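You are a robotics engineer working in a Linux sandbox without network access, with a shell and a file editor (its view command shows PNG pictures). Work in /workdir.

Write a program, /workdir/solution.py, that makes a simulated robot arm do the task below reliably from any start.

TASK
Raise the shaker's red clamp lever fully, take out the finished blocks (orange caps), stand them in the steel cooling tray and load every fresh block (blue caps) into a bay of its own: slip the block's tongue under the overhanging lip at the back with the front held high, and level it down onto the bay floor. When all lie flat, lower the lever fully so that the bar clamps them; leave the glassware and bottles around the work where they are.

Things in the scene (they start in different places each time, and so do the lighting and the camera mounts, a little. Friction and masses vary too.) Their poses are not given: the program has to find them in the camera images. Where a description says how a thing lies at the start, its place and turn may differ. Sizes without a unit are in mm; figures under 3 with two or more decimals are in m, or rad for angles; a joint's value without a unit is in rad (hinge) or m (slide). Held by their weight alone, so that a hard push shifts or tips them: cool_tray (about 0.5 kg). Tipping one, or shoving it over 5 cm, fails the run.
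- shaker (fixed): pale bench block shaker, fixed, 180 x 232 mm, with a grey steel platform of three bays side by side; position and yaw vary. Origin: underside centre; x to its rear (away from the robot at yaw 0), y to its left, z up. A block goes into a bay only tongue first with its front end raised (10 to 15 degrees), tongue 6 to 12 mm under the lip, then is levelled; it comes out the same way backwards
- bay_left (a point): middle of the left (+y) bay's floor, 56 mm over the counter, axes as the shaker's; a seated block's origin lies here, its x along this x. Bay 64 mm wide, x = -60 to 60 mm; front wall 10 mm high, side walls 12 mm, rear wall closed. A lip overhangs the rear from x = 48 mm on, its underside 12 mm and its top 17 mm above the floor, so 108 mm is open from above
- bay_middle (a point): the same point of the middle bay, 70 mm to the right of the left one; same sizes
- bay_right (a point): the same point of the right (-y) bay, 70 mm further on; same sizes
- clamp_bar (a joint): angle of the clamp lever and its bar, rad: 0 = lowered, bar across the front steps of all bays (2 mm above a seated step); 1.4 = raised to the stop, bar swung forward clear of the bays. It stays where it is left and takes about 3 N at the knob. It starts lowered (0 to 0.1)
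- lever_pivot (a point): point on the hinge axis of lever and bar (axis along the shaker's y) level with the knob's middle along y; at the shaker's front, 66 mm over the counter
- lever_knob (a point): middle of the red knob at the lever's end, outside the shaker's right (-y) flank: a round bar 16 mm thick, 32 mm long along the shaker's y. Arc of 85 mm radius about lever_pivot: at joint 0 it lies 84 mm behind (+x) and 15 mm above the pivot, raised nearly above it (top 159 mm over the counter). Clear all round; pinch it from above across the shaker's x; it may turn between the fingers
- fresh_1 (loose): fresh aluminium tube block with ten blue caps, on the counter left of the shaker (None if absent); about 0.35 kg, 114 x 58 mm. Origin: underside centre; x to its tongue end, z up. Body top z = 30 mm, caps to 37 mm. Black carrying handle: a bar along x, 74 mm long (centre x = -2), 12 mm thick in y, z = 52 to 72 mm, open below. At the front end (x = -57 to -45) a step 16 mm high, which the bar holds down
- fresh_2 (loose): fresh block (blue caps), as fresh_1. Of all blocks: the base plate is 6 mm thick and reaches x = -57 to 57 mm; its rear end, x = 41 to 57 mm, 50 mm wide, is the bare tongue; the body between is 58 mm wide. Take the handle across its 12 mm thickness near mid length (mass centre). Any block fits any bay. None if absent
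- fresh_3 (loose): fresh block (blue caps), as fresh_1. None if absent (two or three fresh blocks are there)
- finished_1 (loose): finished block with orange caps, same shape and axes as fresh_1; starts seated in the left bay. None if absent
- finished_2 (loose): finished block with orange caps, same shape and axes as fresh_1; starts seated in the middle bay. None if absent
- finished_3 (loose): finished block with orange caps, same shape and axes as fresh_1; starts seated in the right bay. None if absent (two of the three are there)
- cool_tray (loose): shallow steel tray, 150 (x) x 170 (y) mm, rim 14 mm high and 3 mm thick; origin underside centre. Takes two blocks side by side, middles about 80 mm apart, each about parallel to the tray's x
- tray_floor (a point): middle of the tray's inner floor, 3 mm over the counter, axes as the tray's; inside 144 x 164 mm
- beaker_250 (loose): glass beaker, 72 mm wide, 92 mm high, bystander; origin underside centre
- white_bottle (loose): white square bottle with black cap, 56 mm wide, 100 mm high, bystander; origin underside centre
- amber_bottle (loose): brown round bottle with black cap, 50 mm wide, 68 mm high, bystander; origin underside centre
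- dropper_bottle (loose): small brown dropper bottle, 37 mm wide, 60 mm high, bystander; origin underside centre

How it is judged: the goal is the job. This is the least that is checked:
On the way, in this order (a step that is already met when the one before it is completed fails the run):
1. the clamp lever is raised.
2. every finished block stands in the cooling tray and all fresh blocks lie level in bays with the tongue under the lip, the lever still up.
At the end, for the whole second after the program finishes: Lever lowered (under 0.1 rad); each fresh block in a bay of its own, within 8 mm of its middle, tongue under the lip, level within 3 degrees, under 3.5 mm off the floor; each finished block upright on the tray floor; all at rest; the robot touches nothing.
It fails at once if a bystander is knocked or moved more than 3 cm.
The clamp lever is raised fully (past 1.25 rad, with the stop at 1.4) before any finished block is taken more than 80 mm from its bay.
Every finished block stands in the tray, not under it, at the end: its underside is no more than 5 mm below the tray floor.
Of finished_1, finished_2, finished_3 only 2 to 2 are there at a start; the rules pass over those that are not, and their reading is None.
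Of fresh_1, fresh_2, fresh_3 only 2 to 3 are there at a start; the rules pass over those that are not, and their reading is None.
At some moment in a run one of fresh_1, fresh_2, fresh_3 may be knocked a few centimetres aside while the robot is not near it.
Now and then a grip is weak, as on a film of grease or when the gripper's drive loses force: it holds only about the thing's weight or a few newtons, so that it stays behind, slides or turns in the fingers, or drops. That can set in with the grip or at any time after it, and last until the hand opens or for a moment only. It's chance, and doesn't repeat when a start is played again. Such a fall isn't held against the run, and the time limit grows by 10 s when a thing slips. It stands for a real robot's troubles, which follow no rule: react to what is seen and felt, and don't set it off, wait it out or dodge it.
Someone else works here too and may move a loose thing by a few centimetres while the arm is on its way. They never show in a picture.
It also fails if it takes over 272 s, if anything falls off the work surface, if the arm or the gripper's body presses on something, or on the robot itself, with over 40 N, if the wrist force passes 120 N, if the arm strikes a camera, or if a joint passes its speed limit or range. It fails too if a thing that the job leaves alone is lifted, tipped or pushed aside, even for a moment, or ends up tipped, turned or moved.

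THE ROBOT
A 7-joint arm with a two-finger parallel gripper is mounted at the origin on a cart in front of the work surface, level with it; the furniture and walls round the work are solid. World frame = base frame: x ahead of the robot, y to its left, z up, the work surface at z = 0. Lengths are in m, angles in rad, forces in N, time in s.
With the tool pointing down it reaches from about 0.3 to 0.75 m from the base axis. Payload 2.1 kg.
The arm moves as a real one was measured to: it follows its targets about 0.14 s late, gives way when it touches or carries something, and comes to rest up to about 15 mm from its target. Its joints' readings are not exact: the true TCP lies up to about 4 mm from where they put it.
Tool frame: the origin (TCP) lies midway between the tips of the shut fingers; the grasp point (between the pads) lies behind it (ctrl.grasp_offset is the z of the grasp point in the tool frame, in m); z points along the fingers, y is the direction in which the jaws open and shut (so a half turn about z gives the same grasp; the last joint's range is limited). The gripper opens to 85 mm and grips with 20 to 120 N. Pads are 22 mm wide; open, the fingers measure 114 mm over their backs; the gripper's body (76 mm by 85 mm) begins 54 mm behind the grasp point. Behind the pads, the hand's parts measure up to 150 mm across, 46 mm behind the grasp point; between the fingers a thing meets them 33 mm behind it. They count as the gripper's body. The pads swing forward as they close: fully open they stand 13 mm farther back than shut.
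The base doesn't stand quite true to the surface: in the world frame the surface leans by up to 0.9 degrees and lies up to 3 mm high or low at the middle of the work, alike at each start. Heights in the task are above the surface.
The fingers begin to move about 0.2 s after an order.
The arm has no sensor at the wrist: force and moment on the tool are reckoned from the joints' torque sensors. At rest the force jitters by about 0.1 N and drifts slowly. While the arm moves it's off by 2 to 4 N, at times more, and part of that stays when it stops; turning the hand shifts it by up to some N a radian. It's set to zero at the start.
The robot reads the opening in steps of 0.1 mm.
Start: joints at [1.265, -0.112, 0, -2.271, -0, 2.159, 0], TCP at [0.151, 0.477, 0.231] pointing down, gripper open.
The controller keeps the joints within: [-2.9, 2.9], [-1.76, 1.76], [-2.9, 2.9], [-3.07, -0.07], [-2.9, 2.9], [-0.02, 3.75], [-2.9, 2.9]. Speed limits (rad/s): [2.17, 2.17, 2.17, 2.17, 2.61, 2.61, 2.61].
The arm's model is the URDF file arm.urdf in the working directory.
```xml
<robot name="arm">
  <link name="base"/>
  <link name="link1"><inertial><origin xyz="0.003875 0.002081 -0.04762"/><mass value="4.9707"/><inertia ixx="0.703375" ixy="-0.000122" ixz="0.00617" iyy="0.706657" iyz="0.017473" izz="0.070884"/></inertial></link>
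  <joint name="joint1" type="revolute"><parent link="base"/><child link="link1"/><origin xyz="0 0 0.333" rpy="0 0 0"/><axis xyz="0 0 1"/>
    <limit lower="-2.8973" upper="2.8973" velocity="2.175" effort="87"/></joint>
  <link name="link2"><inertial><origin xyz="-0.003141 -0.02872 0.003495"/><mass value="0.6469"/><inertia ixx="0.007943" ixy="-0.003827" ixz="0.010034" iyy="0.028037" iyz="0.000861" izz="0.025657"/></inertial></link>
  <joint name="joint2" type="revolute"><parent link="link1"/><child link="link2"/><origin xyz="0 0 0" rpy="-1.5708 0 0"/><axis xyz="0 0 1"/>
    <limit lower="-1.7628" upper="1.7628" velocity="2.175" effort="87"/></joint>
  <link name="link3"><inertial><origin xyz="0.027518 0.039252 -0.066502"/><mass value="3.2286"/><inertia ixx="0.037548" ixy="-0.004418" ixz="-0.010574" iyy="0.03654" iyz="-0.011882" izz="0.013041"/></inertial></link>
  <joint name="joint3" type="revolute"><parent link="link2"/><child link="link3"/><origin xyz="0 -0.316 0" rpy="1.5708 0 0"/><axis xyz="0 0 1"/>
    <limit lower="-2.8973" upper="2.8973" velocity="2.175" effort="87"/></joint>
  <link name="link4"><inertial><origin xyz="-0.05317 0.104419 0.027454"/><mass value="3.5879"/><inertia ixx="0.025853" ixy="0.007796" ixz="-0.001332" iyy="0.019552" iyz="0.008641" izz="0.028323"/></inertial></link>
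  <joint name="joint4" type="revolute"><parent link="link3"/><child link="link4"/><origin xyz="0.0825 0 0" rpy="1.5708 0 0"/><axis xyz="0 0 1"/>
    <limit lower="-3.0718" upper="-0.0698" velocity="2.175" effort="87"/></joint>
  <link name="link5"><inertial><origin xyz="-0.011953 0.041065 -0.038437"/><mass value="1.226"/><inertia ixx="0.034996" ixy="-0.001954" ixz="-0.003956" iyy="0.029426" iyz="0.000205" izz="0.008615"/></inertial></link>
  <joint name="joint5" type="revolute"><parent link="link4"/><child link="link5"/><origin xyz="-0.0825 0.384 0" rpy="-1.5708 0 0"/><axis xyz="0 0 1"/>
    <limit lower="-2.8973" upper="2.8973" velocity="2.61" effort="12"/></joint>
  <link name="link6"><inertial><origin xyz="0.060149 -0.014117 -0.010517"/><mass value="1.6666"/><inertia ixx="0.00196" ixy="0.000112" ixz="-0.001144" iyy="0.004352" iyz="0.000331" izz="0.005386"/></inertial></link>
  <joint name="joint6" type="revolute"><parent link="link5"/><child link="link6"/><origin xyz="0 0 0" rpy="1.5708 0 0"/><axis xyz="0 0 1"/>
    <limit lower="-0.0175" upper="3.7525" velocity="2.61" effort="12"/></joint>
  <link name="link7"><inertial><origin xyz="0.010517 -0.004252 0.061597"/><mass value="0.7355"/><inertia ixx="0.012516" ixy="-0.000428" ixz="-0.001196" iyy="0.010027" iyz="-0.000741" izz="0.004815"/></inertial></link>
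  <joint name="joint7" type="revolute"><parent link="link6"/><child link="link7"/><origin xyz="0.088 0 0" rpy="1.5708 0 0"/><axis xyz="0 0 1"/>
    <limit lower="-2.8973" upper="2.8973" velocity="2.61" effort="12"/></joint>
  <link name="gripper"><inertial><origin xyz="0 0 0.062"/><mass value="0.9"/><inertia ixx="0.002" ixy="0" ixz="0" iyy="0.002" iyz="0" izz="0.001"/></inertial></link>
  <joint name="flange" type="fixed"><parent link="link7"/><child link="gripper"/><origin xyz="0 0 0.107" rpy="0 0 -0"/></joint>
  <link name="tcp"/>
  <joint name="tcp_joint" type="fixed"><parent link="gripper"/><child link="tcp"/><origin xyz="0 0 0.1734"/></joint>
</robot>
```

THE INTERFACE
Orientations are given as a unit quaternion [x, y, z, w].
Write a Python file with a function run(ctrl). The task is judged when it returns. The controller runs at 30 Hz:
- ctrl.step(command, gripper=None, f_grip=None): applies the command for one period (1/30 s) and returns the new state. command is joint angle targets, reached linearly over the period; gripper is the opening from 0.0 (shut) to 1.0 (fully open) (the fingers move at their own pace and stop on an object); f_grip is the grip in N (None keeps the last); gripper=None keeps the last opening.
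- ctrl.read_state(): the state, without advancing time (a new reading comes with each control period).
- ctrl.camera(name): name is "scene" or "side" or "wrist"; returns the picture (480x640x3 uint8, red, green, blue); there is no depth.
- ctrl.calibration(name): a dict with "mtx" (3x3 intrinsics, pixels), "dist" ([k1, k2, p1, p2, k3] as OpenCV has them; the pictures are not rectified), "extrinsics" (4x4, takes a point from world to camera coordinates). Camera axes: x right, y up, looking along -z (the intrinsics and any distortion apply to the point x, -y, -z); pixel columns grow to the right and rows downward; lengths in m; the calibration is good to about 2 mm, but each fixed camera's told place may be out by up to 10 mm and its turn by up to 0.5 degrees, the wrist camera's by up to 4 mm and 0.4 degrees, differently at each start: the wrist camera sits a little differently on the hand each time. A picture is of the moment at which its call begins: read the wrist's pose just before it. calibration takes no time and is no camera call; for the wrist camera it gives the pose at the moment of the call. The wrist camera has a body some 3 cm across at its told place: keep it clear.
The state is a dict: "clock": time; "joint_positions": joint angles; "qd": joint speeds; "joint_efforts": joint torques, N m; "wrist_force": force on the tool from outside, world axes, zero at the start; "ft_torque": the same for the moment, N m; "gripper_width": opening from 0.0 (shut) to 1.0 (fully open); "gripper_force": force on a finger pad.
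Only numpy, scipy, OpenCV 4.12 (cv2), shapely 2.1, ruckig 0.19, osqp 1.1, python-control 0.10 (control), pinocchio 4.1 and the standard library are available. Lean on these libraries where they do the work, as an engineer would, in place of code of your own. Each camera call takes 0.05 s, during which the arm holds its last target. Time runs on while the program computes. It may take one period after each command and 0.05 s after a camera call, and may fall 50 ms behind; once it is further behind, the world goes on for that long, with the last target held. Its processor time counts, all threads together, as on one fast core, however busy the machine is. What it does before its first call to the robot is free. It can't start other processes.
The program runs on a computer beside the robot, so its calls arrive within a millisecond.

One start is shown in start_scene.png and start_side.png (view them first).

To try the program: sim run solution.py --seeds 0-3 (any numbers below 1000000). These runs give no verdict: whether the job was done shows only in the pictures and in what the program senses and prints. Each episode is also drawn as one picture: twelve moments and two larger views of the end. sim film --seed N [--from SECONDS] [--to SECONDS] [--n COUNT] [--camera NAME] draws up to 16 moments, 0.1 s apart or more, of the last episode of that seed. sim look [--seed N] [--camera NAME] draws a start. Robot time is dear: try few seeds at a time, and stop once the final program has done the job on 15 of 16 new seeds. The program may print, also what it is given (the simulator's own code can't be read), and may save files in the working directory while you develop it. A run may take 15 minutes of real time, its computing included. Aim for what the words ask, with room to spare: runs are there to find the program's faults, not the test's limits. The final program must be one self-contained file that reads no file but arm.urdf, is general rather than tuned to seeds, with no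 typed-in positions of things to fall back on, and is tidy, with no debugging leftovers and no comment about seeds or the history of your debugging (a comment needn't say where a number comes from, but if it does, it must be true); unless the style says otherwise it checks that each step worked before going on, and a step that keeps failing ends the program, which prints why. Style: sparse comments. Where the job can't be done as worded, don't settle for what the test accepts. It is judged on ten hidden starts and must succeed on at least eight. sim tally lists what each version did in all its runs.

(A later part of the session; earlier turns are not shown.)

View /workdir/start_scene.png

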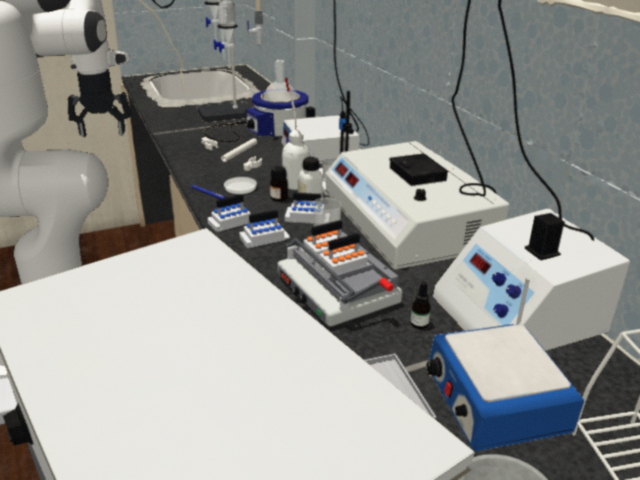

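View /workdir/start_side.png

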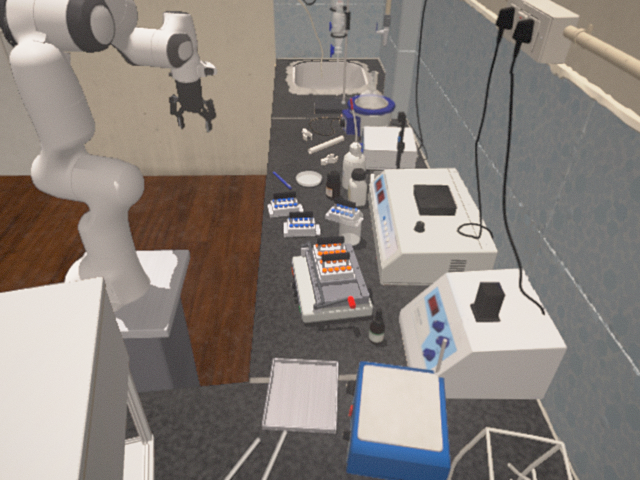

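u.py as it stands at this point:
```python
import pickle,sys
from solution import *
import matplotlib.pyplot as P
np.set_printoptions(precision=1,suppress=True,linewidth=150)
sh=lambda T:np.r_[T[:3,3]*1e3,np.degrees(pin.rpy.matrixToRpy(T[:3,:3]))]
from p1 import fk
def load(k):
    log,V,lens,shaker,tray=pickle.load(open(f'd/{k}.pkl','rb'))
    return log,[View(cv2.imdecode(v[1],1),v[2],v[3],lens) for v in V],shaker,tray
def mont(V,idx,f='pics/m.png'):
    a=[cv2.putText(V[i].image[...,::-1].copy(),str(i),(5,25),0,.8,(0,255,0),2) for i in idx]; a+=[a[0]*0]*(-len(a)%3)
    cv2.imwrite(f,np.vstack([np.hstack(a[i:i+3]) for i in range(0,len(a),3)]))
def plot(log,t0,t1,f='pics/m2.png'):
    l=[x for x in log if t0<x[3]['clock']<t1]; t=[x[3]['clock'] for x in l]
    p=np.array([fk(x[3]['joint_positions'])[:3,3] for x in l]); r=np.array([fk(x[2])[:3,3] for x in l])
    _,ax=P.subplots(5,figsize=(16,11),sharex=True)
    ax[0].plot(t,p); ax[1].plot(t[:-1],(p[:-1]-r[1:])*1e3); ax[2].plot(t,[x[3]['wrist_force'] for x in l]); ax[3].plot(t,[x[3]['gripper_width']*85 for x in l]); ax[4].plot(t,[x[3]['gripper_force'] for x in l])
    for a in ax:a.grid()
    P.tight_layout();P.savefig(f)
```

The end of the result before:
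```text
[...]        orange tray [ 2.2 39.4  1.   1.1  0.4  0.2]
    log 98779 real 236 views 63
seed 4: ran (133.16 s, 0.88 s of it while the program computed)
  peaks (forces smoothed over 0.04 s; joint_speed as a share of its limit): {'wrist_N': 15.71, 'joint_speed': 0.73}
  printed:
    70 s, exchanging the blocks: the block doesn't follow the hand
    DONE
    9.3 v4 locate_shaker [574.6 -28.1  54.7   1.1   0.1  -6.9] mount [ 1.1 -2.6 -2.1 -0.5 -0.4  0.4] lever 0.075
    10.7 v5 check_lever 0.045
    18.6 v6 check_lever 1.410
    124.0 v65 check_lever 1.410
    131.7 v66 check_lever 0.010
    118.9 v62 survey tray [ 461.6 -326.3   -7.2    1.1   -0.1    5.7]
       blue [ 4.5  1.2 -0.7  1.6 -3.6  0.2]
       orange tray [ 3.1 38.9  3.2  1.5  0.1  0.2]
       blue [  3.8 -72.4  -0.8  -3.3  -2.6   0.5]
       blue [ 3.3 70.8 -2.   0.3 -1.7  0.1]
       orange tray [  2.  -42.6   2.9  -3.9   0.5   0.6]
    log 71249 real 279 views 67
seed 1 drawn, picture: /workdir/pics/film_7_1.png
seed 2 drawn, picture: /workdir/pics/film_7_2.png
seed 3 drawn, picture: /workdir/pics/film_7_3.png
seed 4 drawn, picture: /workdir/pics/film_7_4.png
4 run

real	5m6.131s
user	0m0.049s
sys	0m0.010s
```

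```bash
cd /workdir; awk '$1>44&&$1<66||/^ /' d/45313.txt | head -32; echo; awk '$1>57&&$1<76' d/21.txt; echo;  awk '$1>62&&$1<86' d/71249.txt; python3 -c "
from u import *
log,V,s,_=load('45313'); plot(log,44,54)
l3,V3,_,_=load('98779'); l2,V2,_,_=load('21'); l4,V4,_,_=load('71249'); plot(l4,60,72,'pics/m3.png')
mont([V[22],V[23],V[24],V3[8],V3[9],V3[21],V[9],V2[9],V4[9]],range(9))"
```

View /workdir/pics/m.png

View /workdir/pics/m2.png

View /workdir/pics/m3.png

```text
   orange [  0.6 -69.9  -0.1  -0.1  -1.5   0.3]
   orange [ 0.  69.5 -0.7 -0.3 -1.3  0.1]
   blue [ -0.1 330.7 -58.4   4.2  -3.8 -27.9]
   blue [-20.6 215.6 -58.4  -1.3  -0.   14.1]
   blue [-32.8 431.1 -60.2  -0.1  -0.8   1.3]
44.8 v21 measure_grasp orange [ 0.2 70.6 13.1 -0.1 12.   0. ] grasp [-1.6 -0.9 45.7  0.2 -0.1 -0.1]
46.0 v22 measure_grasp orange [-14.   69.7  14.5  -0.1  12.   -0.1] grasp [-1.6 -0.9 45.7  0.2 -0.1 -0.1]
49.0 v23 measure_grasp orange tray [-0.5  1.8 97.9  0.   0.  -0. ] grasp [-1.5 -0.9 45.7  0.3 -0.2 -0. ]
49.0 v23 follow_tray [ 475.5 -251.2   -3.7    0.9    0.1    6.3]
50.4 v24 measure_grasp orange tray [ 0.3 39.8 27.2 -0.1 -0.1 -0. ] grasp [-1.5 -0.9 45.7  0.3 -0.1 -0. ]
50.4 v24 follow_tray [ 473.4 -250.4   -3.7    0.9    0.1    6.3]
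57.7 v27 survey tray [ 475.3 -251.3   -3.7    0.9    0.1    6.3]
   blue [ -0.1 330.3 -58.5   3.7  -4.  -27.9]
   orange tray [ 2.4 39.7  1.9 -0.2 -1.   0.1]
   orange tray [  0.7 -42.2   3.2  -0.3  -0.1   0. ]
   blue [-20.6 215.9 -58.2  -0.9  -0.1  14.2]
   blue [-63.1 490.4 -61.6   0.5   0.8  -5.6]
59.7 v28 inspect blue [-19.8 218.1 -57.9   0.   -2.   14.1]
62.2 v30 measure_grasp blue [-20.9 218.2 -56.4  -0.6  -0.9  14. ] grasp [-1.5 -0.9 45.2  0.   0.  -0.1]
63.3 v31 measure_grasp blue [-20.8 218.6 -43.7  -0.6  -1.   14.1] grasp [-1.5 -0.9 45.3  0.1  0.1 -0.1]
65.6 v32 measure_grasp blue [-13.2 -69.1  75.9  -0.   12.2  -0.1] grasp [-1.6 -0.9 45.3  0.1 -0.1 -0.1]
   blue [ 3.7  0.5 -1.3  1.2 -3.8  0. ]
   blue [  2.4 -72.1  -1.6  -1.7  -2.    0.3]
   orange tray [ 2.7 39.5  1.3 -0.2 -1.3  0.1]
   orange tray [  0.7 -42.9   3.2  -0.7  -0.1  -0.1]
   blue [ 1.6 70.8 -1.   4.5 -1.3  1. ]

59.7 v28 measure_grasp blue [-164.7  271.2  -55.    -0.5   -0.9   10.3] grasp [-1.3 -0.8 45.1  0.1 -0.2  0.1]
60.8 v29 measure_grasp blue [-164.7  271.2  -55.2   -0.5   -0.9   10.3] grasp [-0.5 -0.7 59.3  0.1 -0.3  0.1]
62.1 v30 measure_grasp blue [-164.3  271.3  -55.6   -0.4   -1.3   10.2] grasp [-0.5 -0.8 72.6 -0.1  0.   0.1]
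68.7 v33 survey tray [ 511.8 -336.9   -4.7    0.6   -0.    -1.1]
72.1 v34 inspect blue [-164.2  271.3  -55.9   -0.2   -1.5   10.2]
75.0 v36 measure_grasp blue [-164.7  271.8  -54.9   -0.5   -1.    10.1] grasp [-1.5 -0.7 45.2  0.1 -0.2  0.1]

63.8 v30 measure_grasp blue [-13.1 -68.3  75.7   0.   12.   -0. ] grasp [-1.5 -0.6 45.2  0.   0.   0.1]
65.0 v31 measure_grasp blue [-12.9 -69.5  35.6   0.   11.9  -0. ] grasp [-1.5 -0.6 45.2  0.   0.1  0.1]
66.5 v32 measure_grasp blue [-12.7 -70.   14.    0.   11.9  -0. ] grasp [-1.5 -0.6 45.2  0.   0.2  0.1]
67.8 v33 measure_grasp blue [  0.5 -70.3  14.    0.   11.9  -0. ] grasp [-1.5 -0.5 45.2  0.   0.2  0.1]
69.5 v34 measure_grasp blue [  1.7 -69.7   1.5  -0.   -0.2   0.1] grasp [-1.6 -0.5 45.2  0.   0.4  0.1]
70.4 v35 measure_grasp blue [  1.8 -69.7   1.6  -0.   -0.4   0.1] grasp [-1.6 -0.5 45.2  0.   0.5  0.1]
77.0 v38 survey tray [ 461.8 -326.1   -7.2    1.1   -0.1    5.7]
79.2 v39 inspect blue [  2.9 -69.6  -0.3   0.1  -1.9   0.1]
82.0 v40 inspect blue [ 17.7 359.  -57.9  -0.3  -1.9  -3.8]
84.8 v42 measure_grasp blue [ 17.  359.1 -56.9  -0.8  -1.1  -4. ] grasp [-1.4 -0.5 45.4  0.  -0.1  0.1]
85.9 v43 measure_grasp blue [ 17.2 359.3 -44.1  -0.8  -1.3  -4. ] grasp [-1.5 -0.5 45.4  0.  -0.   0.1]
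```

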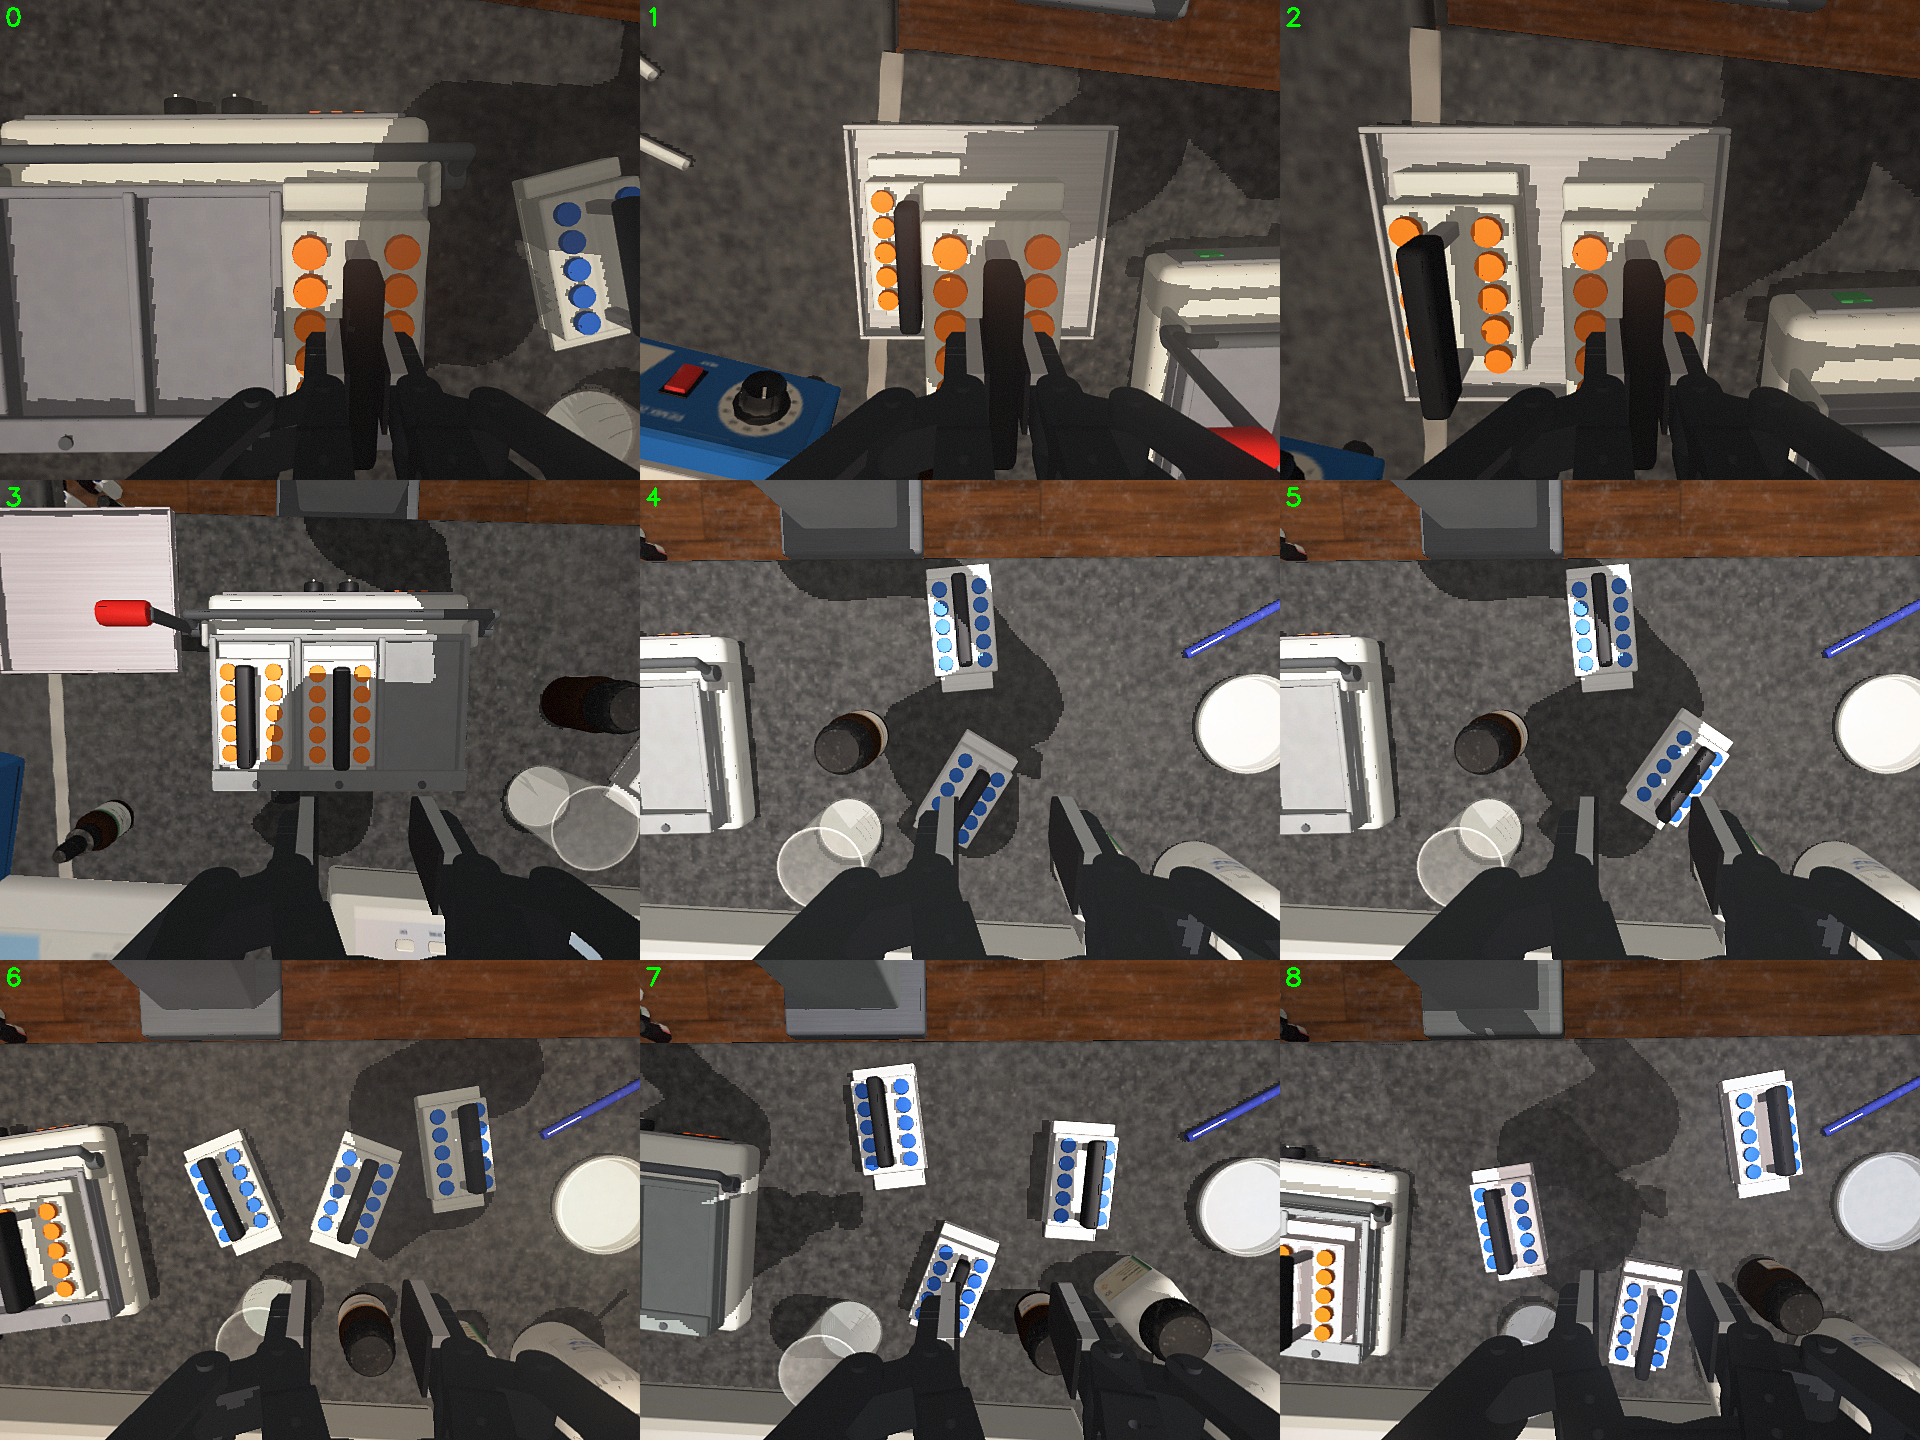

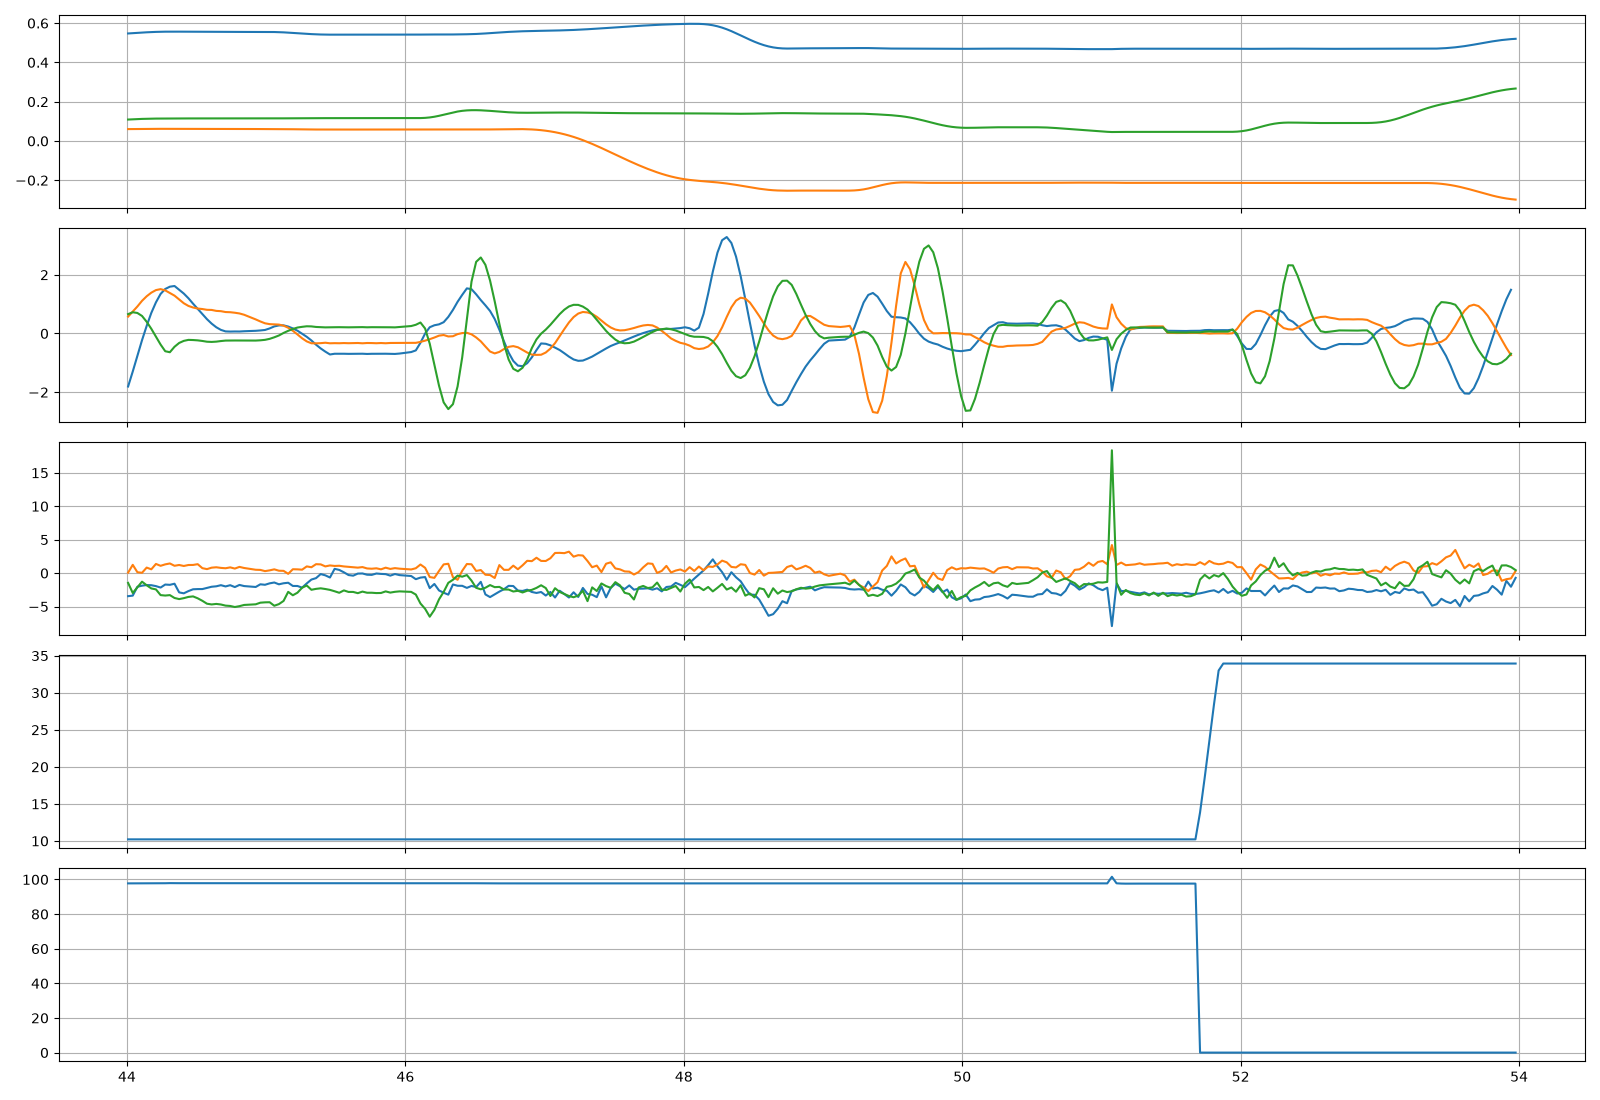

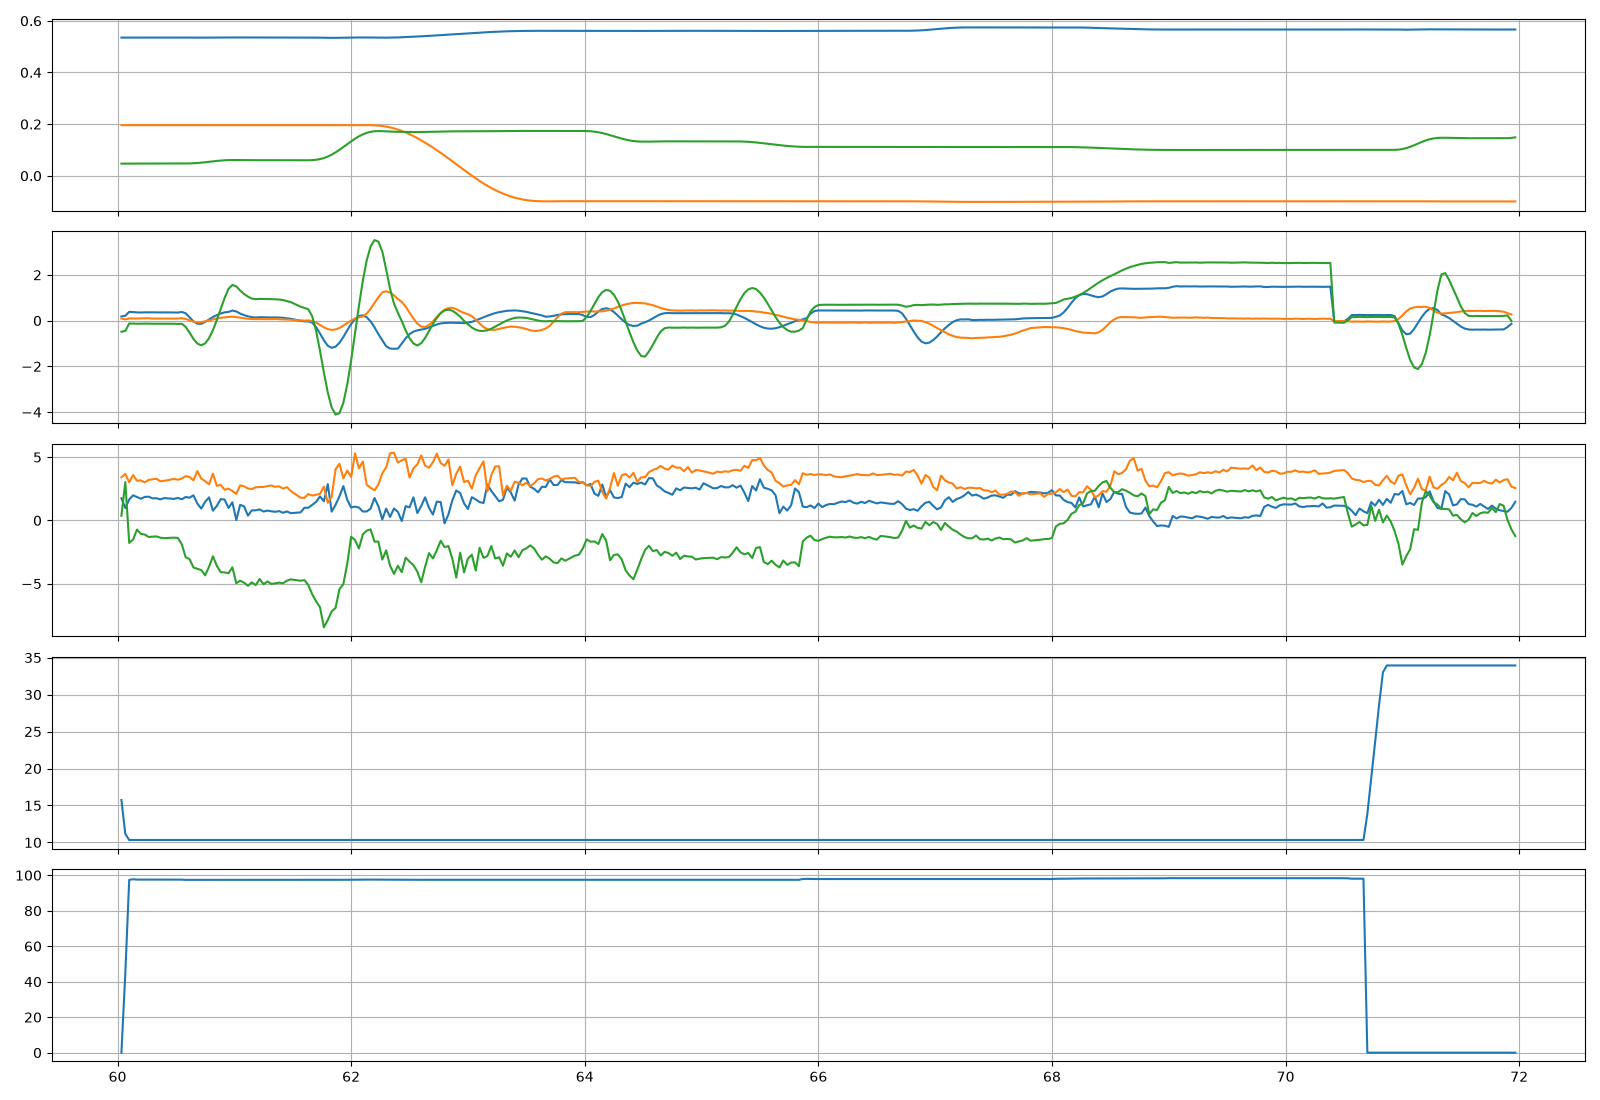

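```bash
cd /workdir; grep -A5 survey d/21.txt | grep -v '^[0-9.]* v[0-9]* [mi]'; python3 -c "
from u import *
l3,V3,_,_=load('98779'); l2,V2,_,_=load('21')
print(V3[9].image[140:190:6,303], V2[9].image[190:270:8,468])
mont([V2[31],V2[33],V2[54]],range(3))"
```

View /workdir/pics/m.png

```text
23.9 v9 survey tray [ 511.5 -336.4   -4.7    0.6   -0.    -1.1]
   orange [ 1.   0.5 -0.2  0.5 -2.3 -0.3]
   orange [  0.7 -70.1   0.1  -0.1  -1.2  -0.1]
   blue [-133.5  237.8  -56.9   -0.7    0.9   13.1]
   blue [-100.8  421.   -58.3   -2.6   -3.     2.4]
--
68.7 v33 survey tray [ 511.8 -336.9   -4.7    0.6   -0.    -1.1]
   orange tray [ 3.6 41.3  1.   1.3 -3.5  0. ]
   blue [-167.   268.6  -57.8   -2.5    4.    10.3]
   orange tray [  2.2 -40.7   1.8  -0.1  -2.    0.2]
   blue [-101.4  421.3  -58.3   -2.2   -2.2    2.5]
--
106.0 v56 survey tray [ 511.8 -336.9   -4.7    0.6   -0.    -1.1]
   blue [ 3.9  0.1 -0.7  1.2 -3.5  0.2]
   orange tray [ 3.6 41.   1.2  0.7 -3.5 -0. ]
   orange tray [  2.3 -40.7   1.7  -0.2  -2.1   0.2]
   blue [ 3.  70.1 -1.6 -0.6 -1.4  0.1]
[[146 223 255]
 [152 225 255]
 [156 232 254]
 [134 218 253]
 [147 224 255]
 [143 222 255]
 [245 237 248]
 [147 220 255]
 [132 217 255]] [[122 192 252]
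 [255 255 252]
 [123 187 252]
 [255 254 254]
 [126 194 253]
 [253 255 255]
 [125 186 254]
 [255 255 254]
 [253 255 255]
 [255 254 255]]
```

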